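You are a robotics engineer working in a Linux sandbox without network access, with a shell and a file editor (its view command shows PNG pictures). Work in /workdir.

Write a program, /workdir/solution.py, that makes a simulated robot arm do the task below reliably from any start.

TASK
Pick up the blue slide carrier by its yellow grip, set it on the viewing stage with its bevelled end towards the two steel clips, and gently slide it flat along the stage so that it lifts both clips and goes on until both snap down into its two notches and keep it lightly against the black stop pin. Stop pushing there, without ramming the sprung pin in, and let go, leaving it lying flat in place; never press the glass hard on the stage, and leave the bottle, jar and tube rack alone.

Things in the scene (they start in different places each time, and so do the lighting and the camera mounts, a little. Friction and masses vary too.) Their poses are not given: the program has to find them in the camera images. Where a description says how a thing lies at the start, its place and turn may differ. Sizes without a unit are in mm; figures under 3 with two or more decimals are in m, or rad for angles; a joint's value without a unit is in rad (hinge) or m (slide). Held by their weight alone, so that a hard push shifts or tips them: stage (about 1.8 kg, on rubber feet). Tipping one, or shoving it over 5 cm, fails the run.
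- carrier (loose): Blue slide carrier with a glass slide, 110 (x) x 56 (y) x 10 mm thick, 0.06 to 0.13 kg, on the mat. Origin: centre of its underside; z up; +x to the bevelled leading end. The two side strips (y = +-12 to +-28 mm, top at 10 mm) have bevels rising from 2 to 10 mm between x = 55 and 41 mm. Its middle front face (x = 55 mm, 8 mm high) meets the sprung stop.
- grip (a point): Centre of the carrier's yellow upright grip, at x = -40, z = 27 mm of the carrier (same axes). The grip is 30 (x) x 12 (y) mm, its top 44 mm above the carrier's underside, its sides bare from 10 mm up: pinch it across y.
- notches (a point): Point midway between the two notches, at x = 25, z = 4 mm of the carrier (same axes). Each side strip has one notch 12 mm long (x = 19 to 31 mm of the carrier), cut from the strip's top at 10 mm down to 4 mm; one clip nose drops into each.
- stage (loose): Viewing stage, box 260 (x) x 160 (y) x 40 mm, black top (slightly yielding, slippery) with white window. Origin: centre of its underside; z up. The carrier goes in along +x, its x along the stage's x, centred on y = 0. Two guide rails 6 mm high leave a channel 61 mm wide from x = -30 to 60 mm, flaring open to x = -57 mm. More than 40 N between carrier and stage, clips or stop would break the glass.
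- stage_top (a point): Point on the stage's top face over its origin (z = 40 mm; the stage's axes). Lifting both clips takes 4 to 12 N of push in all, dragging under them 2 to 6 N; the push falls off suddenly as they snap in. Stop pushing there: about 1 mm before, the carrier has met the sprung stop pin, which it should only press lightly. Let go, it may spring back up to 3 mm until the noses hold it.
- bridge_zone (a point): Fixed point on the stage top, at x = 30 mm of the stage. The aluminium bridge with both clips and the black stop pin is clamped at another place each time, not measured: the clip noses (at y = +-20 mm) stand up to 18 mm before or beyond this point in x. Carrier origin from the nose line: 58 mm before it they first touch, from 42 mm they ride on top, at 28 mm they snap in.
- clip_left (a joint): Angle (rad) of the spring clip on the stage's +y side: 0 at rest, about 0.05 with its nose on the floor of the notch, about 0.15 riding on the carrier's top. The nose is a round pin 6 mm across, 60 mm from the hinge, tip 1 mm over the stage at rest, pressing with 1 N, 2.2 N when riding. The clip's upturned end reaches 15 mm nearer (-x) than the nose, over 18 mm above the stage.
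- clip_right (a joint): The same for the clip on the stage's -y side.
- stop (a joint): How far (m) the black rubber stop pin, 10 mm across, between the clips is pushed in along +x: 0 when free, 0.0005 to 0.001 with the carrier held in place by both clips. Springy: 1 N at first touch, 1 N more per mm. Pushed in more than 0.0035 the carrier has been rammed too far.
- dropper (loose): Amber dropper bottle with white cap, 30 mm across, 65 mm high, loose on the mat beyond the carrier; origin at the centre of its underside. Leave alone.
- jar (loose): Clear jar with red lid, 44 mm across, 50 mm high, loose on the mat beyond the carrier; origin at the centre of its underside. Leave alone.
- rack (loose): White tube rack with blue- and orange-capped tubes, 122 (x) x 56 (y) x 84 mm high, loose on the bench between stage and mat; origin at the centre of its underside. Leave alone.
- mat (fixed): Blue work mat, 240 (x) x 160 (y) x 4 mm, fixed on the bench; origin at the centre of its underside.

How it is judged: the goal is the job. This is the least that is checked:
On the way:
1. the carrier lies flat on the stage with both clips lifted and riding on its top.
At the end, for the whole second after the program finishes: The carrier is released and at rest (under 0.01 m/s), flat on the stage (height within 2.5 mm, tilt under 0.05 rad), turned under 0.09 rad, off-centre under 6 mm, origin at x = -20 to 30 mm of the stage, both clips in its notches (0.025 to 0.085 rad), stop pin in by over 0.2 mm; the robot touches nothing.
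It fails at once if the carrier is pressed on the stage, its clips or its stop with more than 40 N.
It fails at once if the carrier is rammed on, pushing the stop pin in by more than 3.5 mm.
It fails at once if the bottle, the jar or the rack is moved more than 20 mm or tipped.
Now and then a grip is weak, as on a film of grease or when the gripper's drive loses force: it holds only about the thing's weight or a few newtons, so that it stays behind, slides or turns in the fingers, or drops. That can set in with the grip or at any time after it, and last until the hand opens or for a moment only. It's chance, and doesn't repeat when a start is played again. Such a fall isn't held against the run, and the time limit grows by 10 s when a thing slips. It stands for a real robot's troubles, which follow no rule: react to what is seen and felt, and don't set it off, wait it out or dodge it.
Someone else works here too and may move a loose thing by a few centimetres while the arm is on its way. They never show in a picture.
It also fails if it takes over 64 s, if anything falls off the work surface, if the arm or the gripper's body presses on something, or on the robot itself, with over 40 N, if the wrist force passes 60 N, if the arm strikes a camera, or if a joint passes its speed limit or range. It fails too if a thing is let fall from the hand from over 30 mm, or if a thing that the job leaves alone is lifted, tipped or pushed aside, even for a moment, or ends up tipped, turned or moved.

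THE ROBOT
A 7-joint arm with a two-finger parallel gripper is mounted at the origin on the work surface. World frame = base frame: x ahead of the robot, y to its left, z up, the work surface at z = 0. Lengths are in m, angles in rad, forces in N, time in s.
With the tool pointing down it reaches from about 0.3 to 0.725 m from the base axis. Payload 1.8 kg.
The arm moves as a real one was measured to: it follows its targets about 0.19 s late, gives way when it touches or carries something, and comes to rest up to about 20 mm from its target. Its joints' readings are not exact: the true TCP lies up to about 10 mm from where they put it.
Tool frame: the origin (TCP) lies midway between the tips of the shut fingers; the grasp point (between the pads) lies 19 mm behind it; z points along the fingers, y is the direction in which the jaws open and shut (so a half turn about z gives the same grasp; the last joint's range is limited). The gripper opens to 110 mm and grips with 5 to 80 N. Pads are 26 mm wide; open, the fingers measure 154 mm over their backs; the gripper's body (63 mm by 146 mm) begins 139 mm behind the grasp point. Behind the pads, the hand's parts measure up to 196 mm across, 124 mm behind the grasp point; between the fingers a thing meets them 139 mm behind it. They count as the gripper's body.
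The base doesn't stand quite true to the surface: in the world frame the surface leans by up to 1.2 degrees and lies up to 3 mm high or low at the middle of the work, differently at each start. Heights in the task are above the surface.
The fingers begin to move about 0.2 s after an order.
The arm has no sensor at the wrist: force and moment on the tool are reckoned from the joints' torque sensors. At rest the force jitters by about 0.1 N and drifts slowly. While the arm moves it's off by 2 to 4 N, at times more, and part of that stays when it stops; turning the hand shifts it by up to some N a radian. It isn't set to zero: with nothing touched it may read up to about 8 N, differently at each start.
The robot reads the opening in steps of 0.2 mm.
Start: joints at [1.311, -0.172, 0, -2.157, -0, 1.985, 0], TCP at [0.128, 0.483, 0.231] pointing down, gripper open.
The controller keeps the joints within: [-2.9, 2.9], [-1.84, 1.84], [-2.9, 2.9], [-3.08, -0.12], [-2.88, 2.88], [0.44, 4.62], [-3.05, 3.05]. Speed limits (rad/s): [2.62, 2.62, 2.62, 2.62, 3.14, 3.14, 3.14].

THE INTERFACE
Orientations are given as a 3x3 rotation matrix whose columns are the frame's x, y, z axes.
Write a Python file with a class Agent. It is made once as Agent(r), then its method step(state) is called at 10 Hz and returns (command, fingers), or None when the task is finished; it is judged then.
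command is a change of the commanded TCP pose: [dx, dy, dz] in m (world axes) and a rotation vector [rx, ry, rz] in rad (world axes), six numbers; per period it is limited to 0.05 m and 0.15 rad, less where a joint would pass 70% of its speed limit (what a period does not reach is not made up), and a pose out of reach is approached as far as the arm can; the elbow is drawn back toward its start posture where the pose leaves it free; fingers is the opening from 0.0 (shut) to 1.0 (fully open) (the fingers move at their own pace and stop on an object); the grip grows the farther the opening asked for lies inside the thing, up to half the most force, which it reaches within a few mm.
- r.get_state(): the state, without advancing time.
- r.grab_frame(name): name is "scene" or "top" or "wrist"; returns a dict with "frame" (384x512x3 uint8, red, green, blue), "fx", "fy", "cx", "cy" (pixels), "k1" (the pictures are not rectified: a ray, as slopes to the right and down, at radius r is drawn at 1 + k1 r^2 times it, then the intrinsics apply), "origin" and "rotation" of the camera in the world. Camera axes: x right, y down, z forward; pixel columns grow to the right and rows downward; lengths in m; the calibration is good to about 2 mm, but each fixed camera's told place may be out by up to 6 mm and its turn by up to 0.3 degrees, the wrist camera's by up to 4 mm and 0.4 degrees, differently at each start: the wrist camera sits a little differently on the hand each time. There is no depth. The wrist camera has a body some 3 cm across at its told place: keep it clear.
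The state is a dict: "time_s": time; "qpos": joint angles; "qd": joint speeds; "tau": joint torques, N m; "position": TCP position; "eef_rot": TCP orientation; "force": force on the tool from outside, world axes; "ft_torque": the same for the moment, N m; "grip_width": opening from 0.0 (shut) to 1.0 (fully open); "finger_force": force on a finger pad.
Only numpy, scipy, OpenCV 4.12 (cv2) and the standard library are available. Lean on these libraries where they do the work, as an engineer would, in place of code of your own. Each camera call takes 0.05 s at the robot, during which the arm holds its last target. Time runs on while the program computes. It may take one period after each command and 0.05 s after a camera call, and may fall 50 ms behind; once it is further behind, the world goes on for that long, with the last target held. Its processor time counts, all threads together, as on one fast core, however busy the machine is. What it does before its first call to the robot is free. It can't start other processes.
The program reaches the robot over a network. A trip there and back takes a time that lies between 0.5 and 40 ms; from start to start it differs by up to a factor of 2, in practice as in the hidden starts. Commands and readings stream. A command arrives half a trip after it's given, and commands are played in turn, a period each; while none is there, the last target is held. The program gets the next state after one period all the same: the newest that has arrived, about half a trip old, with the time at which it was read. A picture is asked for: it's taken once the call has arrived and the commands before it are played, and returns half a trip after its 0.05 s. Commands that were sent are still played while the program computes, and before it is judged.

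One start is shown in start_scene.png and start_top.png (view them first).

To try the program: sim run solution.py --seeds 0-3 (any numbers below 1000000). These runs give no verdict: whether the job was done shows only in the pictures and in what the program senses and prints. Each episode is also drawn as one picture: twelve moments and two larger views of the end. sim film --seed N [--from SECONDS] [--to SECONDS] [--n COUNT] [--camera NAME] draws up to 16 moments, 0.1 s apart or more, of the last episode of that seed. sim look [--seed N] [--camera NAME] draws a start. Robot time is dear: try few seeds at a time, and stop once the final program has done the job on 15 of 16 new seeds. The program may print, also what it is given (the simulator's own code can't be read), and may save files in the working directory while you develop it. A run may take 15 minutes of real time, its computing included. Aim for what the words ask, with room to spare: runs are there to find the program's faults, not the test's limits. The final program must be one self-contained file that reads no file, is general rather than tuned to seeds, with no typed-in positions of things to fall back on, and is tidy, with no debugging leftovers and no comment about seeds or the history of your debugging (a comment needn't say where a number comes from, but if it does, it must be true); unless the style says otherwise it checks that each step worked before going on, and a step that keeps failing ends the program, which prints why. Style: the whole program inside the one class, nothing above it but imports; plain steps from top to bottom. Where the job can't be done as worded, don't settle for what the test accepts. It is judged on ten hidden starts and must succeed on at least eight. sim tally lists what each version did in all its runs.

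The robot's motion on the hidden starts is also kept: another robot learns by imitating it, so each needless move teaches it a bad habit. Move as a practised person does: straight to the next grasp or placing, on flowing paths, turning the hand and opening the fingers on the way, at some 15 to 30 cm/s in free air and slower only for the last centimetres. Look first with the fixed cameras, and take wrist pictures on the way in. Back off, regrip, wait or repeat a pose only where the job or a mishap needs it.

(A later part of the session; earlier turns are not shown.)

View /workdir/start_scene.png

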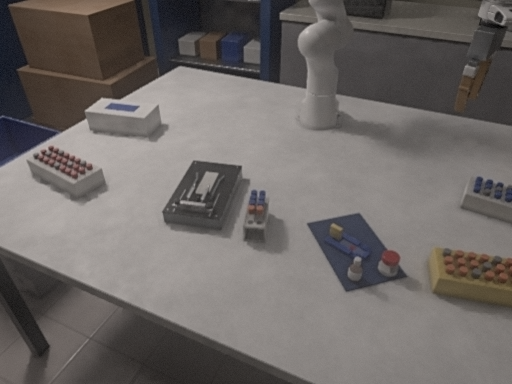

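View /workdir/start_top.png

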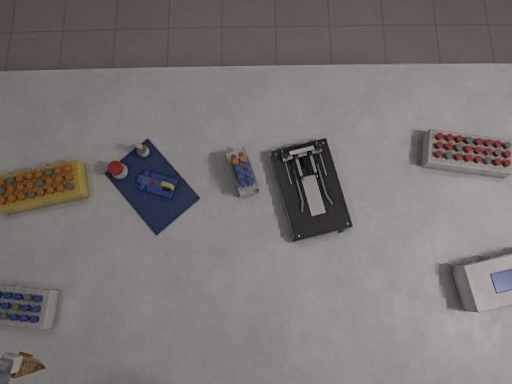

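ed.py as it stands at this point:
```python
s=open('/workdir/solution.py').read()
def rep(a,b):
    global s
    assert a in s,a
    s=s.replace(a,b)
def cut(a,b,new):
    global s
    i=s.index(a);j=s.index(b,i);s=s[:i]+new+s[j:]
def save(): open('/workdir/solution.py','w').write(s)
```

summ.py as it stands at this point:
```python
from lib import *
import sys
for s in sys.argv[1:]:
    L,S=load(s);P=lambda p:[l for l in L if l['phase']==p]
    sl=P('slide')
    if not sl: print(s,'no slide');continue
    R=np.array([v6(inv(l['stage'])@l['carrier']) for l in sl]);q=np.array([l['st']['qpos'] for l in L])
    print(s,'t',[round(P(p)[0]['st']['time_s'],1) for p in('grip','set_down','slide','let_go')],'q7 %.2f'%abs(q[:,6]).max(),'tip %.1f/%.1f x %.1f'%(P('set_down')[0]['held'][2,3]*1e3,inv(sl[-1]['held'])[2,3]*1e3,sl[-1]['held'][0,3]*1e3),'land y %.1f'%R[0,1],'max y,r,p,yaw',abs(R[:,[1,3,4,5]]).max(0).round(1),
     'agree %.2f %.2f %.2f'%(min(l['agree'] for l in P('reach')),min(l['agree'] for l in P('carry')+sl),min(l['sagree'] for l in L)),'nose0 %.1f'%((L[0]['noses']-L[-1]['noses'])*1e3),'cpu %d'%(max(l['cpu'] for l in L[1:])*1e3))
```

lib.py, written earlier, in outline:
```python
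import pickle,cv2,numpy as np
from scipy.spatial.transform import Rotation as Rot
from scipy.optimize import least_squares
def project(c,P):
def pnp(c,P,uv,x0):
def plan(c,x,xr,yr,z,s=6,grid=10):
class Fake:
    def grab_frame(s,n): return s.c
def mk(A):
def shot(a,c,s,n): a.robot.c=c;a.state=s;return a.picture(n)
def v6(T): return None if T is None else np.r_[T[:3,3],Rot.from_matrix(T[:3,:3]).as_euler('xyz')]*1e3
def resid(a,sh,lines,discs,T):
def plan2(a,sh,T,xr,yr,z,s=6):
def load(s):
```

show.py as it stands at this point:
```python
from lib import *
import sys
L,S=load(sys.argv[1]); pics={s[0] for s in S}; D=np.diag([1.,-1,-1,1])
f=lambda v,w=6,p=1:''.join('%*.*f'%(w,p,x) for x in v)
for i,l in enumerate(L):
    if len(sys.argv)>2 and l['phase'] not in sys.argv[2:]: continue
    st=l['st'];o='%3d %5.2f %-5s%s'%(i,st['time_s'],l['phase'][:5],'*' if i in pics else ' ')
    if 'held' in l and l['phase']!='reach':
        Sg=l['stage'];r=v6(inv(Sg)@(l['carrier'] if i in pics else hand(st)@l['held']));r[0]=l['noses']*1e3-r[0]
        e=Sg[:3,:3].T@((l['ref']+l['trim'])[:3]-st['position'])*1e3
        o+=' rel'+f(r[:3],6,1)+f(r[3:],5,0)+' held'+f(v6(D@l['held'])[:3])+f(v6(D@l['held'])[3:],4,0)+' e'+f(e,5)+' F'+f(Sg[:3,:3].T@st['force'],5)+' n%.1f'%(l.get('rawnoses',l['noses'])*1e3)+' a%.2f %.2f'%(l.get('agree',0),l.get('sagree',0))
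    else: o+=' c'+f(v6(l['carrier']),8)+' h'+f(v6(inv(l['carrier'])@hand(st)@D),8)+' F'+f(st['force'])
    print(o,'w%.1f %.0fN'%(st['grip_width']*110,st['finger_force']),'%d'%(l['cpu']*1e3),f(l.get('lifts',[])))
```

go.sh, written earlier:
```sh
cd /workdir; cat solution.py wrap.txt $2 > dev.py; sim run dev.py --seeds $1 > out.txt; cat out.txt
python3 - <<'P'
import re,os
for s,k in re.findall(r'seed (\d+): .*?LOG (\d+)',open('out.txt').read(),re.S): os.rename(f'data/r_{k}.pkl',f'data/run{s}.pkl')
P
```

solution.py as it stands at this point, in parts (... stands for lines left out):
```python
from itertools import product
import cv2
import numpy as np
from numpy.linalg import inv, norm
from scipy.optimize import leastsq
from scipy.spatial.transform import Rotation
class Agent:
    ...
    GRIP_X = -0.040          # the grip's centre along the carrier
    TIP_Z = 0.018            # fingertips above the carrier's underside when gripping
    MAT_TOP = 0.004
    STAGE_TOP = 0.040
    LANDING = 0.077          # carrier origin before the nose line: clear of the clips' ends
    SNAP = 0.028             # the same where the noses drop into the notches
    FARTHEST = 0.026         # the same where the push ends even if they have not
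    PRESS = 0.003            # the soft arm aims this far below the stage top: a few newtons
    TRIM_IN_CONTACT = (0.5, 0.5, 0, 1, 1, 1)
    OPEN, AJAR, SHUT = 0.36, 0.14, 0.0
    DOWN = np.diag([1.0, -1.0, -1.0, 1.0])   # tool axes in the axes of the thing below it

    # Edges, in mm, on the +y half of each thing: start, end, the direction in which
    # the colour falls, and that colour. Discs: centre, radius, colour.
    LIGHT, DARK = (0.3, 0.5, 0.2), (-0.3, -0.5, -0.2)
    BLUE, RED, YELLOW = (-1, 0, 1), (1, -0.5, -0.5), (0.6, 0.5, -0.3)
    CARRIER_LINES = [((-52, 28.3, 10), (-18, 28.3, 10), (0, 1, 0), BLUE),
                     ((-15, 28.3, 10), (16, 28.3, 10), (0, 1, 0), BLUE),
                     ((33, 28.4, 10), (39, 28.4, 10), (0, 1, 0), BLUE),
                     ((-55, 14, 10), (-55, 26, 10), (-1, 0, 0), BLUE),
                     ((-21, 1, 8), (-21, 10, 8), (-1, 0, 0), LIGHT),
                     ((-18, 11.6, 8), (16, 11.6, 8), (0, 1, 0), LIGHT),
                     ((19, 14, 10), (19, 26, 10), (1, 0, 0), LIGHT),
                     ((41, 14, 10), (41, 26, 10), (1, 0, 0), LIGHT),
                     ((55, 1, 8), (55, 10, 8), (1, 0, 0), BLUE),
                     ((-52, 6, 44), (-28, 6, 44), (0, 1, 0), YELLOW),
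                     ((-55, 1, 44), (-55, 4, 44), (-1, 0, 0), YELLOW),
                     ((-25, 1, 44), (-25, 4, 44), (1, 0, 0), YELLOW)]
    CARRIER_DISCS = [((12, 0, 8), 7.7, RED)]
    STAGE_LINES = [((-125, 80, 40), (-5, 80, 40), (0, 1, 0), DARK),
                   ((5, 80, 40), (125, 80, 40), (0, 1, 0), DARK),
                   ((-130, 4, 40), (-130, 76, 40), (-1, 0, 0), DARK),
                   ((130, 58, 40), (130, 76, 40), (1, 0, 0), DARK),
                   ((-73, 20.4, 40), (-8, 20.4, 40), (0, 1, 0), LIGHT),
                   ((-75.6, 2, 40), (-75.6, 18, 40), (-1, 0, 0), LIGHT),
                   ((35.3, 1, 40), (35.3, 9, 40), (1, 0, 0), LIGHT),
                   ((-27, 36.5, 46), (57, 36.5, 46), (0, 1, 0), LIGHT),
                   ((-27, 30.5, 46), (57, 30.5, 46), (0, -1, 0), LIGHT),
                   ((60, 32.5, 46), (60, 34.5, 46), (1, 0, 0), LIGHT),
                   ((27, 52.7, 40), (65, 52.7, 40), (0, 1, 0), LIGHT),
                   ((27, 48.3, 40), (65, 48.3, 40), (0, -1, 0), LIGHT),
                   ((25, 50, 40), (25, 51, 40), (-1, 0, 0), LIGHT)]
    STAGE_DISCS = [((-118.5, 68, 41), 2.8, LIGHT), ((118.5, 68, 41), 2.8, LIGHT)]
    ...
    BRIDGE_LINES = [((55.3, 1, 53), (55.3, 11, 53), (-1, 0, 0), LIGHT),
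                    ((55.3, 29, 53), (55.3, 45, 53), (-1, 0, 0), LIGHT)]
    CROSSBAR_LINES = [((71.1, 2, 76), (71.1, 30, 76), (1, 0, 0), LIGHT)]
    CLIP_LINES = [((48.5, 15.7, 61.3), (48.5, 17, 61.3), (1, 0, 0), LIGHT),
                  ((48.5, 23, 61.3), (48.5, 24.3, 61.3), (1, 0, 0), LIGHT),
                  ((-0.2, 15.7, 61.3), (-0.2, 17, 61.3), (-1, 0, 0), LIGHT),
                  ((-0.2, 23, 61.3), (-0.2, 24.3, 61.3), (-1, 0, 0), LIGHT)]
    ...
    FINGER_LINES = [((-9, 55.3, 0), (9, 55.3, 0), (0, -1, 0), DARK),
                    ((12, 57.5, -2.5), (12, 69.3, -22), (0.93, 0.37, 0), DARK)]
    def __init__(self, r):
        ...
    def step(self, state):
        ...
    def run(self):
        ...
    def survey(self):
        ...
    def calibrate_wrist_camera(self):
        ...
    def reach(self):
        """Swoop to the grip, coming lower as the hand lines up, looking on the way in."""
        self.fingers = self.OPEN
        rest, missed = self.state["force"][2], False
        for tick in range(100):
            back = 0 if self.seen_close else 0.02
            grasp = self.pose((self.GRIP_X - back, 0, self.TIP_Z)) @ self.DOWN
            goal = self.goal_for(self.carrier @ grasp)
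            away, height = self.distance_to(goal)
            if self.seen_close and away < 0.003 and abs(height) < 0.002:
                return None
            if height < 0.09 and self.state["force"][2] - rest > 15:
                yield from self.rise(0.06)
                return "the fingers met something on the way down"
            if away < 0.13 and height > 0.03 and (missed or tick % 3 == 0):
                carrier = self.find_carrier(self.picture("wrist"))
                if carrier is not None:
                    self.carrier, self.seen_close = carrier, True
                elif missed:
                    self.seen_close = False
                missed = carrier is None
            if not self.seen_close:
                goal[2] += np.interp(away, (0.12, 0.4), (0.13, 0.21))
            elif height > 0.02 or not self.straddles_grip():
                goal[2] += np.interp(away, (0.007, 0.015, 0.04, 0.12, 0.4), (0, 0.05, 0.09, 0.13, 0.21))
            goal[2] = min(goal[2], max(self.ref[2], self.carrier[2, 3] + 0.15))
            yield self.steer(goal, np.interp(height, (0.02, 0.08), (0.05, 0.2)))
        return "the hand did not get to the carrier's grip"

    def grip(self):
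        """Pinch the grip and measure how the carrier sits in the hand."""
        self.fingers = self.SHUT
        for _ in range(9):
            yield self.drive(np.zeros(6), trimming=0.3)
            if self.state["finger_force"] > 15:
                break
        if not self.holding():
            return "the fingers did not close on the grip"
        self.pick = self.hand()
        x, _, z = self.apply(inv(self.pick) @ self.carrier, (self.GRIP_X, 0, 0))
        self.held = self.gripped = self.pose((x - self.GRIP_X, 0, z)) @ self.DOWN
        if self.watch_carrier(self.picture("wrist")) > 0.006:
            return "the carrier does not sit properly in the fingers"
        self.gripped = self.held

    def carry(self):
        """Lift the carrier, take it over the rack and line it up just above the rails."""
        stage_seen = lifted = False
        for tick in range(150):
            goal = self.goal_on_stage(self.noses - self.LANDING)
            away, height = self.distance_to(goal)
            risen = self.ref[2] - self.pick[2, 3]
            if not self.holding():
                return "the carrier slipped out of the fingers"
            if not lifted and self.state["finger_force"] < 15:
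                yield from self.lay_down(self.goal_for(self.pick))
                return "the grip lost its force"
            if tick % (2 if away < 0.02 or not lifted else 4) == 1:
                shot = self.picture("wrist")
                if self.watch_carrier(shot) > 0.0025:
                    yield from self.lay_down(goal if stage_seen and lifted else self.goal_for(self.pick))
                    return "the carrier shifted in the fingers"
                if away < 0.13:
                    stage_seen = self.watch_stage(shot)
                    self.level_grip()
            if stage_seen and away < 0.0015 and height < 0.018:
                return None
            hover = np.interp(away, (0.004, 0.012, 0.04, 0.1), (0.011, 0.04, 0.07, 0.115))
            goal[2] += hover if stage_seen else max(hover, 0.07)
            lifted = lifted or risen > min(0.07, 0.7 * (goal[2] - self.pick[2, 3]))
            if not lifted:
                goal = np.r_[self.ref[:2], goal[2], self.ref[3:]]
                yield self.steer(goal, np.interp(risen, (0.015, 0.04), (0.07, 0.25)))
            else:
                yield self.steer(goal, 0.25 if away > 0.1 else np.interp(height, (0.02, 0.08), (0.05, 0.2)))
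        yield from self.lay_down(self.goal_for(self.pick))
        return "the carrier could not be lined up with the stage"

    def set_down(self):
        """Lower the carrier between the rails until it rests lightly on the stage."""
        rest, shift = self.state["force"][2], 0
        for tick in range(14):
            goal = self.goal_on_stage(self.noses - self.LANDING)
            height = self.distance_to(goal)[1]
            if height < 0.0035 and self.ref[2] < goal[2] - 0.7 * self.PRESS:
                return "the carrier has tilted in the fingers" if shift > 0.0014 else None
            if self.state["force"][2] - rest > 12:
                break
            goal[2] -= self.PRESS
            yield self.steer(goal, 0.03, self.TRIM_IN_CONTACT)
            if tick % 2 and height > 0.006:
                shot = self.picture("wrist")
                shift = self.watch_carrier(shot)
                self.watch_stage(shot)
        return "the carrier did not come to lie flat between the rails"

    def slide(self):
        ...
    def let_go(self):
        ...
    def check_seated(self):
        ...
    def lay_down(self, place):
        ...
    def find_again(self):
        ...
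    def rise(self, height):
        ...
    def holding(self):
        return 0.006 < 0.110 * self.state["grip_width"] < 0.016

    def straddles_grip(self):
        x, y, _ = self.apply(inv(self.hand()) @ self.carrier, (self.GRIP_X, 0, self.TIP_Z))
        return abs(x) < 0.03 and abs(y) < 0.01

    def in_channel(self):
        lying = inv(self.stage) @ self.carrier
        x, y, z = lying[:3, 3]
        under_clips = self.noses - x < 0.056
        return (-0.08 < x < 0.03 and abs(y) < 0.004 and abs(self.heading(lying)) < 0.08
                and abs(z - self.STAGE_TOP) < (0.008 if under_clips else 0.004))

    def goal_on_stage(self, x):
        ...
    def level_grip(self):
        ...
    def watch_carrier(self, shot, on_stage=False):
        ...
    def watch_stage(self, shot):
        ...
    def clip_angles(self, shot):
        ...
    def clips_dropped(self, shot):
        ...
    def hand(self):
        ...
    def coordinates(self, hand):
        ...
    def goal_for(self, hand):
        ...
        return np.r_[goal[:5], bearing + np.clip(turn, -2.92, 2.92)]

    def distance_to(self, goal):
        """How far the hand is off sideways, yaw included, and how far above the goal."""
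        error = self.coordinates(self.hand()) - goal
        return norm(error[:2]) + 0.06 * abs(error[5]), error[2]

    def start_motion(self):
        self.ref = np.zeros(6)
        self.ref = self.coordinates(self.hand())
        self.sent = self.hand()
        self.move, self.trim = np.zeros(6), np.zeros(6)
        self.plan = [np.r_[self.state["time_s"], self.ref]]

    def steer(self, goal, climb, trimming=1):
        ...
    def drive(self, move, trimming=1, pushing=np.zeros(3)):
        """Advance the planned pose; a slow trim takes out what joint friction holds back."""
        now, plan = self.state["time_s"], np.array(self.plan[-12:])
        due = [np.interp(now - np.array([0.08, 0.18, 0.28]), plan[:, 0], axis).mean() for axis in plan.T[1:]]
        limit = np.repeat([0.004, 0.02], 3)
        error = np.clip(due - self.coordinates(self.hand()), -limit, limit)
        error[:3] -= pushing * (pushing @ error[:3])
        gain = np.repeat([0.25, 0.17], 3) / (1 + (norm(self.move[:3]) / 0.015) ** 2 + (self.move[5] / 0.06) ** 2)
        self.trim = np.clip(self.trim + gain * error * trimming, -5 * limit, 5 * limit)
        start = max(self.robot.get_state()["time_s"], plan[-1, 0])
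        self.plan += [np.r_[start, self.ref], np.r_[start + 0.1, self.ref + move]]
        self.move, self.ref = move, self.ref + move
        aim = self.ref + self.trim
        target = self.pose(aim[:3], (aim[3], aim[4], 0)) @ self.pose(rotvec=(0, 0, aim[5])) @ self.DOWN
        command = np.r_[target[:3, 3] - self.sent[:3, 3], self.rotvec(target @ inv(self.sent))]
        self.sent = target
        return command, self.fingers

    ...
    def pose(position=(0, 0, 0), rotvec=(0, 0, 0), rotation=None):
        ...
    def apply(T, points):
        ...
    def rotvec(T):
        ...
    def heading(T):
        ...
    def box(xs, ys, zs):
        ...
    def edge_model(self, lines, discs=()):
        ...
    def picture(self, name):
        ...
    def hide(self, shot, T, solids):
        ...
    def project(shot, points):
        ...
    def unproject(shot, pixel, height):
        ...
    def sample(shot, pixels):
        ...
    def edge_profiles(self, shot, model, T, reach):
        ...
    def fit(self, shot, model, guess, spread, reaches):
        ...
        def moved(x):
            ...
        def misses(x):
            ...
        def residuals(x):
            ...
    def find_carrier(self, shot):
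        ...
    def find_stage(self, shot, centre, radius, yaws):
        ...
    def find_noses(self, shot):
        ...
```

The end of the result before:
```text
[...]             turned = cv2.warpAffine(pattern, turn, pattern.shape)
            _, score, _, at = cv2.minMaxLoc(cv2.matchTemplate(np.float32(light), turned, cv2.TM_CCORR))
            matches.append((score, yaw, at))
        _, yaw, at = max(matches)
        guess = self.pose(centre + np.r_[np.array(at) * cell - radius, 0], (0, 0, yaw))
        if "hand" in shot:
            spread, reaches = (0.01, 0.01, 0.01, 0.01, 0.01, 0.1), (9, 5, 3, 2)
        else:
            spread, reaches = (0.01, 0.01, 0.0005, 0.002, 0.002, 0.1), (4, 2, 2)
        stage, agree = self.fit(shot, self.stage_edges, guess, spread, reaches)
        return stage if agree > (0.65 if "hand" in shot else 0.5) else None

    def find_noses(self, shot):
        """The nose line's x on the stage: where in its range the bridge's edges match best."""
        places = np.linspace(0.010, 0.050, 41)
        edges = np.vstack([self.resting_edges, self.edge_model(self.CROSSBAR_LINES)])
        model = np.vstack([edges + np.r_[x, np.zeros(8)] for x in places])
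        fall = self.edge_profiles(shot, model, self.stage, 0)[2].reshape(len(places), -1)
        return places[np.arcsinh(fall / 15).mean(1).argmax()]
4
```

```bash
cd /workdir; python3 - <<'E'
from ed import *
rep('''            if not self.holding():
                return "the carrier slipped out of the fingers"
''','''            refuge = goal if stage_seen and lifted else self.goal_for(self.pick)
            if not self.holding():
                return "the carrier slipped out of the fingers"
''')
rep('self.lay_down(goal if stage_seen and lifted else self.goal_for(self.pick))','self.lay_down(refuge)')
rep('self.lay_down(self.goal_for(self.pick))','self.lay_down(refuge)')
rep('''                yield self.steer(goal, np.interp(risen, (0.015, 0.04), (0.07, 0.25)))
            else:
                yield self.steer(goal, 0.25 if away > 0.1 else np.interp(height, (0.02, 0.08), (0.05, 0.2)))
''','''                climb = np.interp(risen, (0.015, 0.04), (0.07, 0.25))
            else:
                climb = 0.25 if away > 0.1 else np.interp(height, (0.02, 0.08), (0.05, 0.2))
            yield self.steer(goal, climb)
''')
rep('''(0.007, 0.015, 0.04, 0.12, 0.4), (0, 0.05''','''(0.007, 0.015, 0.04, 0.12, 0.4),
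                                     (0, 0.05''')
rep('''        now, plan = self.state["time_s"], np.array(self.plan[-12:])
        due = [np.interp(now - np.array([0.08, 0.18, 0.28]), plan[:, 0], axis).mean() for axis in plan.T[1:]]
''','''        plan = np.array(self.plan[-12:])
        lagged = self.state["time_s"] - np.array([0.08, 0.18, 0.28])
        due = [np.interp(lagged, plan[:, 0], axis).mean() for axis in plan.T[1:]]
''')
rep('''        gain = np.repeat([0.25, 0.17], 3) / (1 + (norm(self.move[:3]) / 0.015) ** 2 + (self.move[5] / 0.06) ** 2)
''','''        haste = np.hypot(norm(self.move[:3]) / 0.015, self.move[5] / 0.06)
        gain = np.repeat([0.25, 0.17], 3) / (1 + haste ** 2)
''')
rep('''    def start_motion(self):
''','''    def start_motion(self):
        """`ref` is the planned pose, `move` its last step, `sent` the target with `trim` added."""
''')
rep('''        """Pinch the grip and measure how the carrier sits in the hand."""''','''        """Pinch the grip. The carrier's pose in the hand is `gripped` at first, `held` later."""''')
rep('''        self.gripped = self.held

''','''        self.gripped = self.held
        return None

''')
save()
E
sed -i 's/-2.92, 2.92/-self.WRIST_TURN, self.WRIST_TURN/; s/^    TRIM_IN_CONTACT/    WRIST_TURN = 2.92        # most yaw either way from the direction out of the base\n&/' solution.py
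cat > emu.txt <<'E'
Logged = Agent
class Agent(Logged):
    WRIST_TURN=2.55; once=0; twice=0
    def step(s, st):
        o=super().step(st)
        if not s.once and s.seen_close is False and len(s.log)==3: s.once=1; s.carrier=s.carrier@s.pose((.03,.02,0),(0,0,.2))
        if not s.twice and s.log[-1]['phase']=='set_down': s.twice=1; s.gripped=s.gripped@s.pose((.0018,0,0))
        return o
E
bash go.sh 0 emu.txt; python3 summ.py 0
```

```text
seed 0: ran (18.82 s)
  peaks : {'wrist_N': 7.74, 'joint_speed': 0.3}
    Trying again: the carrier has tilted in the fingers
    END t16.9 gap 27.7 mingap 27.0 y -0.6 z 40.0 yaw -0.010 nose 35.0 ride [0.146 0.144] clips [6.4 6.9]
    Done: the carrier is seated under both clips.
1 run
0 t [5.0, 10.2, 12.6, 11.0] q7 2.50 tip 18.7/19.5 x 39.0 land y -0.7 max y,r,p,yaw [ 2.1  7.8 18.6 34. ] agree 0.77 0.75 0.91 nose0 -0.0 cpu 53
```

```bash
cd /workdir; md5sum solution.py; bash go.sh 100-107; python3 summ.py $(seq 100 107); cp out.txt out_a.txt
```

```text
efdf8553eec08d3ba2ac2fd68a0349ab  solution.py
seed 100: ran (16.29 s)
  peaks : {'wrist_N': 9.2, 'joint_speed': 0.27}
    END t14.3 gap 27.5 mingap 26.7 y 1.5 z 40.1 yaw 0.007 nose 23.5 ride [0.151 0.16 ] clips [7.  7.7]
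    Done: the carrier is seated under both clips.
seed 101: ran (17.51 s)
  peaks : {'wrist_N': 10.51, 'joint_speed': 0.48}
    END t15.5 gap 27.7 mingap 27.0 y 0.0 z 40.4 yaw -0.002 nose 20.7 ride [0.147 0.144] clips [5.8 5.7]
    Done: the carrier is seated under both clips.
seed 102: ran (15.26 s)
  peaks : {'wrist_N': 8.13, 'joint_speed': 0.25}; upsets: ['stage was moved 26 mm at 7.4 s']
    END t13.3 gap 27.9 mingap 27.4 y -0.4 z 40.0 yaw 0.006 nose 13.9 ride [0.151 0.158] clips [6.  6.9]
    Done: the carrier is seated under both clips.
seed 103: ran (19.5 s)
  peaks : {'wrist_N': 7.92, 'joint_speed': 0.5}; upsets: ['stage was moved 18 mm at 6.0 s']
    Trying again: the carrier did not come to lie flat between the rails
    END t17.5 gap 28.1 mingap 27.4 y 1.9 z 40.3 yaw -0.007 nose 25.4 ride [0.143 0.153] clips [5.1 4.4]
    Done: the carrier is seated under both clips.
seed 104: ran (16.9 s)
  peaks : {'wrist_N': 8.02, 'joint_speed': 0.3}
    END t14.9 gap 27.9 mingap 27.5 y 0.1 z 40.0 yaw 0.005 nose 14.2 ride [0.156 0.158] clips [6.1 5.3]
    Done: the carrier is seated under both clips.
seed 105: ran (19.84 s)
  peaks : {'wrist_N': 7.52, 'joint_speed': 0.34}; upsets: ['stage was moved 29 mm at 8.4 s']
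    END t17.9 gap 28.0 mingap 27.4 y 2.3 z 40.0 yaw 0.000 nose 26.0 ride [0.151 0.146] clips [5.8 5.8]
    Done: the carrier is seated under both clips.
seed 106: ran (15.38 s)
  peaks : {'wrist_N': 7.73, 'joint_speed': 0.39}
    END t13.4 gap 27.9 mingap 27.4 y 0.0 z 40.0 yaw 0.001 nose 15.2 ride [0.151 0.151] clips [6.1 5.1]
    Done: the carrier is seated under both clips.
seed 107: ran (16.7 s)
  peaks : {'wrist_N': 9.94, 'joint_speed': 0.34}
    END t14.7 gap 27.7 mingap 27.5 y 1.7 z 40.1 yaw -0.001 nose 20.6 ride [0.164 0.159] clips [7.7 7. ]
    Done: the carrier is seated under both clips.
8 run
100 t [4.6, 9.8, 10.5, 13.9] q7 0.77 tip 17.3/16.8 x 38.7 land y 1.4 max y,r,p,yaw [ 2.6  5.   8.7 18.1] agree 0.62 0.92 0.60 nose0 -0.5 cpu 80
101 t [3.8, 10.6, 11.3, 15.1] q7 2.84 tip 18.7/16.6 x 41.2 land y -0.6 max y,r,p,yaw [ 1.7  4.4 12.9 17.8] agree 0.72 0.67 0.92 nose0 -0.7 cpu 86
102 t [4.4, 9.2, 9.9, 12.8] q7 0.79 tip 18.3/18.9 x 38.4 land y -0.1 max y,r,p,yaw [ 1.9  9.  11.9 21. ] agree 0.81 0.64 0.93 nose0 0.1 cpu 59
103 t [3.6, 9.9, 13.2, 11.4] q7 1.28 tip 18.8/18.6 x 40.4 land y 2.9 max y,r,p,yaw [ 3.1 16.1 12.8 19.2] agree 0.83 0.79 0.95 nose0 -1.4 cpu 68
104 t [5.3, 10.8, 11.5, 14.5] q7 2.88 tip 19.8/19.6 x 40.3 land y -0.1 max y,r,p,yaw [ 2.3  8.6  9.5 17.2] agree 0.79 0.75 0.93 nose0 -0.2 cpu 69
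105 t [4.8, 12.3, 13.8, 17.4] q7 1.09 tip 14.9/14.4 x 38.4 land y -2.6 max y,r,p,yaw [2.7 5.4 9.  4.4] agree 0.72 0.65 0.91 nose0 -1.0 cpu 81
106 t [3.7, 8.8, 9.5, 12.9] q7 1.66 tip 18.7/19.0 x 40.0 land y -0.6 max y,r,p,yaw [ 0.7  1.2 12.8 13.1] agree 0.76 0.66 0.93 nose0 -1.2 cpu 81
107 t [4.8, 9.7, 10.4, 14.3] q7 0.69 tip 15.7/15.9 x 38.8 land y -0.5 max y,r,p,yaw [ 2.   5.8 11.8  3.7] agree 0.81 0.72 0.92 nose0 -1.6 cpu 72
```

```bash
cd /workdir; python3 - <<'E'
from lib import *
for s in(103,105):
    L,S=load(s);k=[i for i,l in enumerate(L) if l['phase']=='set_down']
    for i in range(k[0]-24,k[-1]+2):
        l=L[i];G=l['stage'];R=G[:3,:3].T;st=l['st']
        r=v6(inv(G)@hand(st)@l['held']);r[0]=l['noses']*1e3-r[0]
        print(i,'%.2f'%st['time_s'],l['phase'][:3],r.round(1),'ref-pos',(R@(l['ref'][:3]-st['position'])*1e3).round(1),'trim',(R@l['trim'][:3]*1e3).round(1),(R[:2,:2]@l['trim'][3:5]*1e3).round(),'stage',(G[:2,3]*1e3).round(1),'F',st['force'].round(1))
E
```

```text
58 6.78 car [ 80.7  36.4 130.   27.7  12.3 -28. ] ref-pos [  7.2  -8.  -32.1] trim [ 3.  -1.9  1.8] [ 9. -4.] stage [ 601.6 -211.7] F [-1.  -1.4  2.9]
59 6.88 car [ 80.9  33.8 118.8  28.1  19.6 -18.4] ref-pos [  6.2 -14.3 -24.3] trim [ 3.7 -2.   1.3] [ 8. -5.] stage [ 601.6 -211.7] F [-1.5 -1.   2.2]
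60 6.97 car [ 78.6  32.6 108.5  25.8  22.8 -13.1] ref-pos [  2.5 -25.7  -9.8] trim [ 4.3 -2.2  1. ] [ 7. -6.] stage [ 601.6 -211.7] F [ 0.1 -1.5  1.5]
61 7.08 car [ 76.9  27.9  99.8  20.3   7.4 -12.9] ref-pos [ -0.  -28.4  -0.6] trim [ 4.7 -2.7  0.9] [ 7. -8.] stage [ 601.7 -210.4] F [0.1 0.4 1.2]
62 7.24 car [79.5 15.1 93.5 11.3  4.6 -5.8] ref-pos [  2.6 -17.1  -0.4] trim [ 5.4 -3.6  1.7] [  6. -10.] stage [ 601.7 -210.4] F [-3.   0.1  0.6]
63 7.34 car [81.1  7.  95.2  9.   0.8 -6.2] ref-pos [  4.9  -8.6 -11.3] trim [ 6.1 -4.3  2.5] [  5. -13.] stage [ 601.2 -210.1] F [-0.2 -0.9  0.1]
64 7.51 car [81.7 -0.7 97.   6.  -3.3 -2.6] ref-pos [  5.2  -0.  -24.3] trim [ 6.8 -4.4  2.2] [  4. -13.] stage [ 601.2 -210.1] F [-1.2  0.6  2.2]
65 7.61 car [80.7 -1.4 94.3  5.4 -3.   0.4] ref-pos [  4.1   1.  -31.2] trim [ 7.4 -4.4  1.6] [  3. -14.] stage [ 601.  -210.1] F [-0.3  0.2  3.1]
66 7.78 car [77.3 -0.4 82.1  3.8  0.6  4. ] ref-pos [  0.5   0.3 -25.6] trim [ 7.6 -4.5  0.8] [  3. -14.] stage [ 601.  -210.1] F [ 0.3 -1.3  3. ]
67 7.88 car [76.5 -0.6 73.1  3.4  3.7  5.5] ref-pos [ -1.    0.2 -21. ] trim [ 7.4 -4.6  0. ] [  3. -15.] stage [ 601.2 -209.6] F [-0.7  0.1  2.7]
68 8.04 car [75.4 -1.4 59.5  2.   7.5  5.2] ref-pos [-1.7  1.3 -8.5] trim [ 7.  -4.4 -0.2] [  2. -16.] stage [ 601.2 -209.6] F [-1.  -1.6  2.9]
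69 8.14 car [76.5 -2.6 53.9  2.2  8.8  4.3] ref-pos [-1.5  2.1 -3.4] trim [ 6.5 -4.  -0.1] [  2. -17.] stage [ 601.4 -209. ] F [-0.6 -1.   3.1]
70 8.31 car [76.5 -2.9 49.7  2.4  7.7  3.7] ref-pos [-0.8  2.7  1. ] trim [ 6.  -3.5  0.3] [  2. -19.] stage [ 601.4 -209. ] F [-0.2 -2.   2.2]
71 8.41 car [76.2 -2.9 49.3  3.5  5.6  2.7] ref-pos [-0.9  2.7  1.5] trim [ 5.6 -2.9  0.7] [  2. -20.] stage [ 601.5 -208.9] F [-1.2 -1.7  2.3]
72 8.57 car [75.1 -2.4 49.   4.6  2.5  3.3] ref-pos [-1.9  2.3  1.9] trim [ 5.  -2.5  1.2] [  1. -20.] stage [ 601.5 -208.9] F [-1.2 -3.1  1.9]
73 8.68 car [74.4 -1.9 48.8  5.6  0.5  4.6] ref-pos [-2.5  1.9  2.1] trim [ 4.3 -2.   1.7] [  0. -21.] stage [ 601.5 -208.9] F [-2.2 -1.9  1.7]
74 8.84 car [73.7 -0.9 48.2  7.3 -1.4  5.4] ref-pos [-3.1  1.   2.9] trim [ 3.5 -1.8  2.4] [ -1. -21.] stage [ 601.5 -208.9] F [-0.8 -1.   1.9]
75 8.94 car [73.6 -0.5 47.7  8.4 -2.3  5.5] ref-pos [-3.3  0.7  3.3] trim [ 2.7 -1.6  3.2] [ -2. -20.] stage [ 601.5 -209. ] F [-0.7 -3.2  2.3]
76 9.11 car [73.4  0.1 47.2 10.3 -3.4  5.3] ref-pos [-3.4  0.1  3.9] trim [ 1.8 -1.6  4.1] [ -4. -20.] stage [ 601.5 -209. ] F [-0.4 -2.4  3.4]
77 9.21 car [73.4  0.3 47.1 11.3 -4.2  4.9] ref-pos [-3.5 -0.1  4. ] trim [ 1.  -1.6  5.1] [ -6. -19.] stage [ 601.6 -209. ] F [ 0.  -2.4  3.2]
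78 9.38 car [73.4  1.  47.8 13.2 -6.4  4.4] ref-pos [-3.4 -0.8  3.4] trim [ 0.1 -1.8  5.9] [ -8. -18.] stage [ 601.6 -209. ] F [-1.5 -0.9  1.9]
79 9.47 car [73.5  1.2 48.7 13.4 -7.6  4.1] ref-pos [-3.2 -1.   2.7] trim [-0.7 -2.1  6.6] [-10. -17.] stage [ 601.6 -209.1] F [-1.6 -0.2  0.7]
80 9.64 car [74.3  1.1 50.1 11.4 -8.   5.6] ref-pos [-2.4 -0.9  1.2] trim [-1.3 -2.3  6.9] [-12. -16.] stage [ 601.6 -209.1] F [-1.7 -0.1 -0.1]
81 9.74 car [74.9  1.  50.8 10.2 -7.8  6.1] ref-pos [-1.9 -0.8  0.5] trim [-1.7 -2.4  7.1] [-14. -14.] stage [ 601.6 -209.1] F [-1.3 -1.3  2.3]
82 9.91 set [75.9  0.8 51.5  7.6 -6.3  5.5] ref-pos [-0.9 -0.6 -3.2] trim [-1.9 -2.5  7. ] [-15. -13.] stage [ 601.6 -209.1] F [-1.8 -2.7  0.5]
83 10.01 set [76.4  0.7 51.6  6.5 -5.4  5.1] ref-pos [-0.5 -0.5 -6.4] trim [-1.9 -2.6  7. ] [-16. -13.] stage [ 601.6 -209.1] F [-1.1 -2.4  1. ]
84 10.11 set [76.9  0.7 51.1  5.8 -4.5  3.5] ref-pos [ 0.  -0.5 -8.8] trim [-1.9 -2.6  7. ] [-17. -12.] stage [ 601.6 -209.2] F [-1.1 -2.2  1.3]
85 10.27 set [77.9  1.4 48.9  4.5 -3.9  2.2] ref-pos [ 0.9 -1.2 -8.9] trim [-1.8 -2.8  7. ] [-18. -11.] stage [ 601.6 -209.2] F [-0.8 -0.6  1.3]
86 10.37 set [78.7  1.8 47.5  4.2 -3.6  0.5] ref-pos [ 1.7 -1.7 -9.2] trim [-1.6 -3.1  7. ] [-18. -11.] stage [ 601.7 -209.1] F [-0.4  0.3  3.5]
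87 10.53 set [79.4  2.6 45.5  3.1 -3.8  0. ] ref-pos [ 2.4 -2.4 -8.1] trim [-1.3 -3.4  7. ] [-19. -10.] stage [ 601.7 -209.1] F [-0.6 -1.5  1.6]
88 10.62 set [79.6  2.7 44.8  2.2 -4.   0. ] ref-pos [ 2.6 -2.6 -7.5] trim [-1.  -3.7  7. ] [-19.  -9.] stage [ 601.7 -209.1] F [-1.7 -2.1  2.4]
89 10.72 set [79.7  2.7 44.3  1.4 -4.2  0.1] ref-pos [ 2.7 -2.6 -7.1] trim [-0.7 -4.1  7. ] [-19.  -9.] stage [ 601.7 -209.1] F [-1.  -1.1  1.9]
90 10.82 set [79.6  2.7 44.1  0.8 -4.1  0.1] ref-pos [ 2.7 -2.6 -6.9] trim [-0.3 -4.4  7. ] [-19.  -8.] stage [ 601.7 -209.1] F [-1.9 -1.2  1.9]
91 10.93 set [79.6  2.7 44.   0.5 -3.9  0.1] ref-pos [ 2.7 -2.6 -6.9] trim [ 0.  -4.8  7. ] [-19.  -7.] stage [ 601.7 -209.1] F [-1.2 -1.2  2.1]
92 11.03 set [79.7  2.7 43.9  0.2 -3.5  0. ] ref-pos [ 2.7 -2.6 -6.8] trim [ 0.4 -5.1  7. ] [-19.  -7.] stage [ 601.7 -209.1] F [-1.7 -1.1  2. ]
93 11.12 set [79.8  2.7 43.8  0.  -3.2  0. ] ref-pos [ 2.8 -2.6 -6.7] trim [ 0.7 -5.5  7. ] [-19.  -6.] stage [ 601.7 -209.1] F [-1.7 -1.5  2.2]
94 11.22 set [79.8  2.6 43.8 -0.2 -2.9 -0. ] ref-pos [ 2.8 -2.6 -6.7] trim [ 1.1 -5.8  6.9] [-19.  -6.] stage [ 601.7 -209.1] F [-2.  -1.6  2. ]
95 11.32 set [79.9  2.6 43.7 -0.3 -2.7  0. ] ref-pos [ 2.9 -2.6 -6.6] trim [ 1.5 -6.1  6.9] [-19.  -5.] stage [ 601.7 -209.1] F [-1.7 -1.4  2.9]
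96 11.43 let [79.9  2.6 43.6 -0.4 -2.5  0. ] ref-pos [-0.3  3.9 -3.8] trim [ 1.5 -6.1  6.9] [-19.  -5.] stage [ 601.7 -209.1] F [-2.1 -0.8  2.9]
81 9.17 car [101.1  -6.6 105.9   9.2  17.2 -16.1] ref-pos [ 23.1   3.6 -11.6] trim [3.5 2.6 1.7] [ -2. -11.] stage [584.9 286. ] F [ 1.2 -0.9  0.6]
82 9.33 car [90.2 -5.  97.5  2.2 17.4 -7.7] ref-pos [ 13.    3.4 -11.1] trim [4.4 3.1 2.2] [ -2. -13.] stage [584.9 286. ] F [ 3.3 -0.7  0.6]
83 9.43 car [85.4 -4.  95.3  1.1 16.4 -7.2] ref-pos [  9.    2.9 -17.1] trim [5.2 3.4 2.5] [ -2. -14.] stage [584.7 286. ] F [ 2.5 -0.7  1.2]
84 9.60 car [81.5 -2.  89.9  1.  10.1 -4.5] ref-pos [  4.7   1.3 -21.5] trim [6.  3.5 2.4] [ -2. -15.] stage [584.7 286. ] F [ 2.7 -1.8  1.7]
85 9.70 car [80.3 -0.7 86.1  0.3  7.9 -3. ] ref-pos [  3.5  -0.1 -25.7] trim [6.6 3.4 1.9] [ -2. -16.] stage [584.5 286.3] F [ 2.1 -2.5  2. ]
86 9.87 car [77.8  1.6 76.   0.8  5.4 -1.6] ref-pos [  0.9  -2.1 -20.9] trim [6.9 2.8 1.2] [ -2. -16.] stage [584.5 286.3] F [ 2.  -2.6  1.9]
87 9.97 car [76.8  1.7 69.5  0.4  5.9 -0.4] ref-pos [  0.   -2.5 -17.3] trim [7.  2.2 0.4] [ -2. -17.] stage [584.3 286.8] F [ 3.1 -0.6  1.5]
88 10.12 car [76.   1.5 58.6  0.3  6.5 -0.3] ref-pos [-0.9 -1.9 -7.6] trim [6.8 1.6 0.2] [ -3. -18.] stage [584.3 286.8] F [ 2.  -4.6  1.1]
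89 10.22 car [75.5  0.9 53.6 -0.3  6.7  0. ] ref-pos [-1.1 -1.6 -3.1] trim [6.6 1.  0.3] [ -3. -19.] stage [583.9 287.3] F [ 3.8 -2.   2.4]
90 10.38 car [75.3  0.5 49.8 -0.6  5.6 -0.4] ref-pos [-1.6 -0.8  0.9] trim [6.3 0.7 0.7] [ -3. -20.] stage [583.9 287.3] F [ 3.  -1.2  0.9]
91 10.48 car [75.1  0.1 49.  -1.6  4.3 -0.5] ref-pos [-1.7 -0.6  1.5] trim [6.  0.4 1.1] [ -3. -21.] stage [583.6 287.5] F [ 2.8 -2.5  2.1]
92 10.64 car [74.7  0.2 48.9 -2.5  2.3  0. ] ref-pos [-2.3 -0.5  1.9] trim [5.5 0.2 1.5] [ -2. -22.] stage [583.6 287.5] F [ 2.4 -1.9  0.9]
93 10.74 car [74.4  0.3 49.1 -3.5  1.2  1.1] ref-pos [-2.4 -0.5  2.1] trim [5.  0.  1.9] [ -2. -22.] stage [583.7 287.5] F [ 1.8 -1.9  1.5]
94 10.91 car [74.2  0.2 49.  -4.9  0.   1.4] ref-pos [-2.7 -0.4  2.1] trim [ 4.3 -0.1  2.5] [ -1. -22.] stage [583.7 287.5] F [ 2.4 -1.6  1.2]
95 11.01 car [74.1 -0.  48.8 -6.1 -0.7  0.4] ref-pos [-2.8 -0.3  2.2] trim [ 3.6 -0.2  3.1] [ -0. -22.] stage [583.7 287.6] F [ 2.8 -1.6  1.3]
96 11.18 car [74.  -0.4 48.4 -7.4 -1.5  0.5] ref-pos [-2.9  0.1  2.6] trim [ 2.9 -0.2  3.7] [  1. -22.] stage [583.7 287.6] F [ 3.3 -2.1  0.9]
97 11.28 car [74.  -0.6 48.2 -8.5 -2.   1.2] ref-pos [-2.9  0.3  2.8] trim [ 2.2 -0.1  4.4] [  2. -21.] stage [583.8 287.7] F [ 3.4 -2.   1.1]
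98 11.44 car [73.9 -0.9 48.  -9.8 -2.7  1.4] ref-pos [-3.   0.6  3.1] trim [1.5 0.  5.2] [  4. -21.] stage [583.8 287.7] F [ 3.  -1.7  2. ]
99 11.54 car [ 74.   -1.   48.  -10.8  -3.2   0.4] ref-pos [-3.   0.7  3.1] trim [0.8 0.2 5.9] [  5. -21.] stage [583.5 287.7] F [ 3.  -1.9  2.2]
100 11.71 car [ 74.1  -1.5  48.8 -11.9  -4.7   0.6] ref-pos [-2.8  1.2  2.4] trim [0.1 0.5 6.5] [  7. -20.] stage [583.5 287.7] F [ 3.6 -1.4  2. ]
101 11.81 car [ 74.3  -1.7  49.7 -12.6  -5.7   1.4] ref-pos [-2.6  1.4  1.7] trim [-0.6  0.8  6.9] [  9. -19.] stage [583.6 287.7] F [ 3.2 -0.8 -0.5]
102 11.97 car [ 74.8  -1.9  50.8 -12.1  -6.5  -0. ] ref-pos [-2.   1.5  0.5] trim [-1.1  1.2  7.1] [ 11. -18.] stage [583.6 287.7] F [ 3.3  0.8 -1.9]
103 12.07 car [ 75.2  -1.8  51.4 -11.3  -6.6  -1.4] ref-pos [-1.6  1.4 -0. ] trim [-1.5  1.6  7.2] [ 13. -17.] stage [583.7 287.7] F [ 3.8  0.4 -1.6]
104 12.22 car [76.1 -1.6 51.7 -9.3 -5.5 -4.4] ref-pos [-0.7  1.1 -0.5] trim [-1.7  1.8  7.1] [ 15. -16.] stage [583.7 287.7] F [ 4.2 -1.3 -1.6]
105 12.32 set [76.6 -1.4 51.7 -8.6 -4.9 -6. ] ref-pos [-0.2  0.9 -3.5] trim [-1.7  1.9  7.1] [ 16. -15.] stage [583.7 287.8] F [ 5.3 -1.7 -0.8]
106 12.48 set [77.2 -1.2 51.5 -7.  -3.5 -8.9] ref-pos [ 0.3  0.6 -6.4] trim [-1.7  2.   7.1] [ 17. -14.] stage [583.7 287.8] F [ 5.4 -1.8 -1. ]
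107 12.58 set [77.2 -1.1 51.1 -6.1 -4.  -9.8] ref-pos [ 0.3  0.6 -8.7] trim [-1.6  2.1  7.1] [ 18. -14.] stage [583.7 287.8] F [ 5.6 -2.1 -0.5]
108 12.75 set [ 78.1  -1.6  48.9  -4.5  -4.3 -10.9] ref-pos [ 1.2  1.1 -8.8] trim [-1.4  2.2  7.1] [ 19. -13.] stage [583.7 287.8] F [ 4.7 -2.4 -0.5]
109 12.85 set [ 78.7  -2.   47.5  -4.1  -4.2 -11.9] ref-pos [ 1.7  1.5 -9.2] trim [-1.2  2.3  7.1] [ 19. -13.] stage [583.5 288. ] F [ 5.3 -1.7 -0.1]
110 13.02 set [ 79.5  -2.3  45.5  -2.7  -4.4 -10. ] ref-pos [ 2.5  2.  -8.1] trim [-0.9  2.5  7.1] [ 20. -12.] stage [583.5 288. ] F [ 3.4 -2.6  1.3]
111 13.12 set [79.3 -2.2 45.4 -2.  -5.3 -8.7] ref-pos [ 2.3  1.9 -8.1] trim [-0.6  2.8  7.1] [ 20. -11.] stage [583.5 288. ] F [ 3.8 -1.9  1. ]
112 13.22 set [79.1 -2.  45.2 -0.9 -5.6 -6.8] ref-pos [ 2.2  1.8 -8. ] trim [-0.3  3.   7.1] [ 20. -10.] stage [583.5 288. ] F [ 3.5 -1.2  0.7]
113 13.32 set [79.7 -2.1 44.6 -0.4 -4.5 -5. ] ref-pos [ 2.7  1.9 -7.4] trim [0.1 3.2 7.1] [20. -9.] stage [583.5 288. ] F [ 3.5 -1.4  1.5]
114 13.42 set [80.  -2.1 44.2 -0.1 -3.5 -3.6] ref-pos [ 3.   2.  -7.1] trim [0.5 3.4 7.1] [20. -9.] stage [583.5 288. ] F [ 2.9 -2.1  1.6]
115 13.52 set [80.1 -2.2 43.9  0.  -2.9 -2.7] ref-pos [ 3.1  2.1 -6.8] trim [0.9 3.7 7.1] [20. -8.] stage [583.5 288. ] F [ 3.6 -2.1  0.8]
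116 13.62 set [80.2 -2.2 43.8  0.2 -2.4 -1.8] ref-pos [ 3.2  2.2 -6.7] trim [1.3 3.9 7.1] [20. -8.] stage [583.5 288. ] F [ 3.4 -1.9  1.3]
117 13.72 set [80.2 -2.2 43.6  0.4 -2.  -1.2] ref-pos [ 3.2  2.2 -6.5] trim [1.7 4.2 7.1] [20. -7.] stage [583.5 288. ] F [ 3.2 -2.6  1.3]
118 13.82 sli [80.5 -2.6 40.2  0.2 -1.6 -1.3] ref-pos [ 8.3  2.4 -7.5] trim [1.7 4.5 7.1] [20. -7.] stage [583.3 288.2] F [ 2.9 -1.8  0.8]
```

```bash
cd /workdir; python3 - <<'E'
from ed import *
rep('''            if stage_seen and away < 0.0015 and height < 0.018:
''','''            if stage_seen and away < 0.005 and height < 0.020 and self.between_rails():
''')
rep('(0.004, 0.012, 0.04, 0.1), (0.011,','(0.005, 0.012, 0.04, 0.1), (0.013,')
rep('''    def in_channel(self):''','''    def between_rails(self):
        """Whether the held carrier's front half is lined up with the channel."""
        ends = self.apply(inv(self.stage) @ self.hand() @ self.held, [(0, 0, 0), (0.055, 0, 0)])
        return abs(ends[:, 1]).max() < 0.0012

    def in_channel(self):''')
rep('''        for tick in range(14):
''','''        self.ref[2], self.trim[2] = self.ref[2] + self.trim[2], 0
        for tick in range(18):
''')
rep('''        self.trim = np.clip(self.trim + gain * error * trimming, -5 * limit, 5 * limit)
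''','''        correction = gain * error * trimming
        self.trim = np.clip(self.trim + correction, -5 * limit, 5 * limit)
''')
rep('aim = self.ref + self.trim\n','aim = self.ref + self.trim + 2.5 * correction\n')
rep('''self.steer(goal, 0.03, self.TRIM_IN_CONTACT)''','''self.steer(goal, 0.03, trimming=(1, 1, 0, 1, 1, 1))''')
save()
E
bash go.sh 103,105; python3 summ.py 103 105; python3 show.py 103 set_down slide | cut -c1-52,96-140; python3 show.py 105 set_down | cut -c1-52,96-140
```

```text
seed 103: ran (14.09 s)
  peaks : {'wrist_N': 8.26, 'joint_speed': 0.49}; upsets: ['stage was moved 18 mm at 5.9 s']
    END t12.1 gap 28.1 mingap 27.8 y 2.6 z 40.2 yaw -0.001 nose 25.5 ride [0.144 0.146] clips [3.4 4.2]
    Done: the carrier is seated under both clips.
seed 105: ran (16.32 s)
  peaks : {'wrist_N': 7.58, 'joint_speed': 0.34}; upsets: ['stage was moved 29 mm at 8.4 s']
    END t14.3 gap 28.1 mingap 27.8 y -0.6 z 40.0 yaw 0.002 nose 25.9 ride [0.148 0.147] clips [5.7 5.7]
    Done: the carrier is seated under both clips.
2 run
103 t [3.5, 7.9, 8.8, 11.7] q7 1.29 tip 20.4/21.4 x 37.5 land y 2.5 max y,r,p,yaw [ 2.6  7.7 17.6  6.4] agree 0.85 0.72 0.95 nose0 -1.5 cpu 41
105 t [4.8, 10.1, 10.9, 13.9] q7 1.09 tip 17.3/16.5 x 38.3 land y -1.1 max y,r,p,yaw [ 2.1 10.5 14.  12.4] agree 0.72 0.74 0.91 nose0 -0.9 cpu 60
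 67  7.94 set_d  rel  75.1   0.6  57.6    3   10     -4.4 -7.2 F  0.1 -2.3  0.7 n25.5 a0.97 1.00 
 68  8.04 set_d  rel  76.3  -1.0  52.0    2   12     -2.7 -4.6 F -0.9 -1.5  2.7 n25.5 a0.97 1.00 
 69  8.14 set_d* rel  78.4  -3.4  49.0    2    9     -0.1 -4.8 F -0.6 -1.0  3.3 n26.2 a0.98 1.00 
 70  8.31 set_d  rel  78.7  -4.1  46.8    2    4   -  1.5 -5.1 F -1.0 -1.6  3.7 n26.2 a0.98 1.00 
 71  8.41 set_d* rel  77.1  -4.0  46.4    1    0   -  2.3 -6.7 F -2.3 -1.3  4.7 n26.0 a0.97 0.99 
 72  8.57 set_d  rel  74.2  -1.8  45.7    1   -5      0.6 -7.5 F -1.9 -2.8  1.5 n26.0 a0.97 0.99 
 73  8.68 set_d  rel  74.7   1.3  43.5    4   -3     -2.5 -6.2 F -1.6 -0.4  1.9 n26.0 a0.97 0.99 
 74  8.78 slide* rel  75.8   2.5  39.9    5   -3     -4.1 -3.6 F  0.3 -1.8  2.4 n26.1 a0.98 1.00 
 75  8.94 slide* rel  75.5   1.7  40.2    6   -6     -3.6 -3.2 F -0.7 -1.4  8.4 n26.1 a0.99 0.98 
 76  9.11 slide* rel  74.7   2.0  40.0    8   -8     -4.0 -3.3 F -1.0 -2.2  5.9 n26.1 a0.99 0.97 
 77  9.28 slide* rel  71.5   2.6  40.0    8  -10     -4.8 -3.3 F -2.2 -1.5  3.4 n25.8 a0.99 1.00 
 78  9.44 slide* rel  65.5   2.5  40.0    6  -13     -5.0 -3.3 F -4.5 -0.9  2.9 n25.4 a0.98 1.00 
 79  9.61 slide* rel  59.3   2.4  40.0    4  -16     -5.1 -3.3 F -4.0  0.4  3.0 n25.3 a0.98 1.00 
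 80  9.77 slide* rel  56.1   2.4  40.0    2  -18     -5.2 -3.2 F -5.3 -2.3  8.4 n25.3 a1.00 1.00 
 81  9.93 slide* rel  55.9   2.3  40.0    2  -16     -5.3 -3.2 F -6.8 -2.1  7.0 n25.4 a0.99 1.00 
 82 10.08 slide* rel  56.0   2.3  39.9    2  -10     -5.5 -3.2 F -7.7 -1.5  7.2 n25.4 a0.99 0.99 
 83 10.24 slide* rel  55.3   2.2  40.0    4   -3     -5.6 -3.2 F -8.7 -0.5  6.5 n25.3 a0.99 1.00 
 84 10.40 slide* rel  52.0   1.6  40.0    3   -1     -5.0 -3.2 F -8.1  1.0  7.4 n25.4 a0.99 1.00 
 85 10.56 slide* rel  48.8   1.3  40.0    3    0     -4.6 -3.2 F -9.1 -0.5  6.6 n25.4 a0.98 0.98 
 86 10.72 slide* rel  46.6   1.0  40.0    2    1     -4.2 -3.2 F -8.6  0.1  6.2 n25.6 a0.96 0.98 
 87 10.88 slide* rel  45.0   1.0  40.1    2    2     -4.1 -3.2 F -8.9  0.0  6.3 n25.3 a0.95 0.98 
 88 11.03 slide* rel  43.9   0.9  40.1    2    2     -4.0 -3.2 F -9.7 -0.3  6.9 n25.5 a0.96 0.99 
 89 11.19 slide* rel  42.5   0.9  40.1    2    3     -3.8 -3.2 F-10.1 -1.2  6.2 n25.5 a0.93 0.98 
 90 11.35 slide* rel  36.8   1.5  40.0    0   -1     -4.4 -3.2 F -7.4  0.2  6.6 n25.4 a0.99 0.96 
 91 11.51 slide* rel  31.8   2.1  40.0   -1   -4   - -5.2 -3.2 F -5.7 -1.2  4.8 n25.7 a0.99 0.95 
 88 10.12 set_d  rel  76.1  -0.6  54.8   -0    8   -  1.6 -3.6 F  2.1 -4.7  0.7 n26.1 a0.82 0.98 
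 89 10.22 set_d  rel  76.7  -1.0  51.1   -1    8   -  2.1 -3.0 F  3.7 -2.4  2.2 n26.1 a0.82 0.98 
 90 10.32 set_d* rel  76.5  -1.4  49.4   -1    5   -  2.5 -4.7 F  3.0 -1.9  2.3 n26.2 a0.86 0.97 
 91 10.48 set_d  rel  76.5   0.0  48.4   -0    1   -  0.9 -6.3 F  2.7 -3.7  2.4 n26.2 a0.86 0.97 
 92 10.58 set_d* rel  76.9   0.6  47.1   -1   -0   -  0.1 -7.4 F  2.1 -2.7  2.1 n26.2 a0.85 0.95 
 93 10.74 set_d  rel  77.2   0.2  43.9   -2    0   -  0.4 -5.7 F  2.1 -2.4  2.0 n26.2 a0.85 0.95 
 94 10.84 set_d  rel  77.2  -0.4  41.6   -2    0   -  1.1 -4.4 F  3.3 -1.0  1.3 n26.2 a0.85 0.95
```

```bash
cd /workdir; python3 - <<'E'
from ed import *
rep('2.5 * correction','correction')
rep('''            if stage_seen and away < 0.005 and height < 0.020 and self.between_rails():
''','''            steady = steady + 1 if stage_seen and away < 0.005 and self.between_rails() else 0
            if steady >= 2 and height < 0.020:
''')
rep('''        stage_seen = lifted = False
''','''        stage_seen, lifted, steady = False, False, 0
''')
rep('.max() < 0.0012','.max() < 0.0016')
rep('''            goal[2] -= self.PRESS
''','''            goal[2] += -self.PRESS if height < 0.0075 or self.between_rails() else 0.011
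''')
rep('for tick in range(18)','for tick in range(30)')
save()
E
cat > land.py <<'E'
from lib import *
import sys
for s in sys.argv[1:]:
    L,S=load(s);R=np.array([v6(inv(l['stage'])@hand(l['st'])@l['held']) for l in L if l['phase'] in('carry','set_down')]);R=R[(R[:,2]<58)&(abs(R[:,1])<30)]
    print(s,' '.join('%.0f:%.1f'%(r[2]-40,r[1]) for r in R))
E
bash go.sh 103,105; python3 land.py 103 105
```

```text
seed 103: ran (18.37 s)
  peaks : {'wrist_N': 8.19, 'joint_speed': 0.5}; upsets: ['stage was moved 18 mm at 6.0 s']
    Trying again: the fingers slid on the grip
    END t16.4 gap 28.2 mingap 27.4 y 2.6 z 40.2 yaw -0.012 nose 25.6 ride [0.134 0.135] clips [3.2 3.4]
    Done: the carrier is seated under both clips.
seed 105: ran (16.47 s)
  peaks : {'wrist_N': 7.56, 'joint_speed': 0.34}; upsets: ['stage was moved 29 mm at 8.4 s']
    END t14.5 gap 28.0 mingap 28.0 y -0.7 z 40.0 yaw 0.003 nose 25.9 ride [0.15  0.153] clips [6.5 6.6]
    Done: the carrier is seated under both clips.
2 run
103 14:-1.6 11:-2.9 9:-2.9 8:-2.7 8:-1.2 8:-0.4 6:0.6 4:1.0 3:1.6 1:2.2
105 17:0.6 13:0.2 10:-0.7 8:-0.5 7:-0.5 4:-0.3 1:-0.3
```

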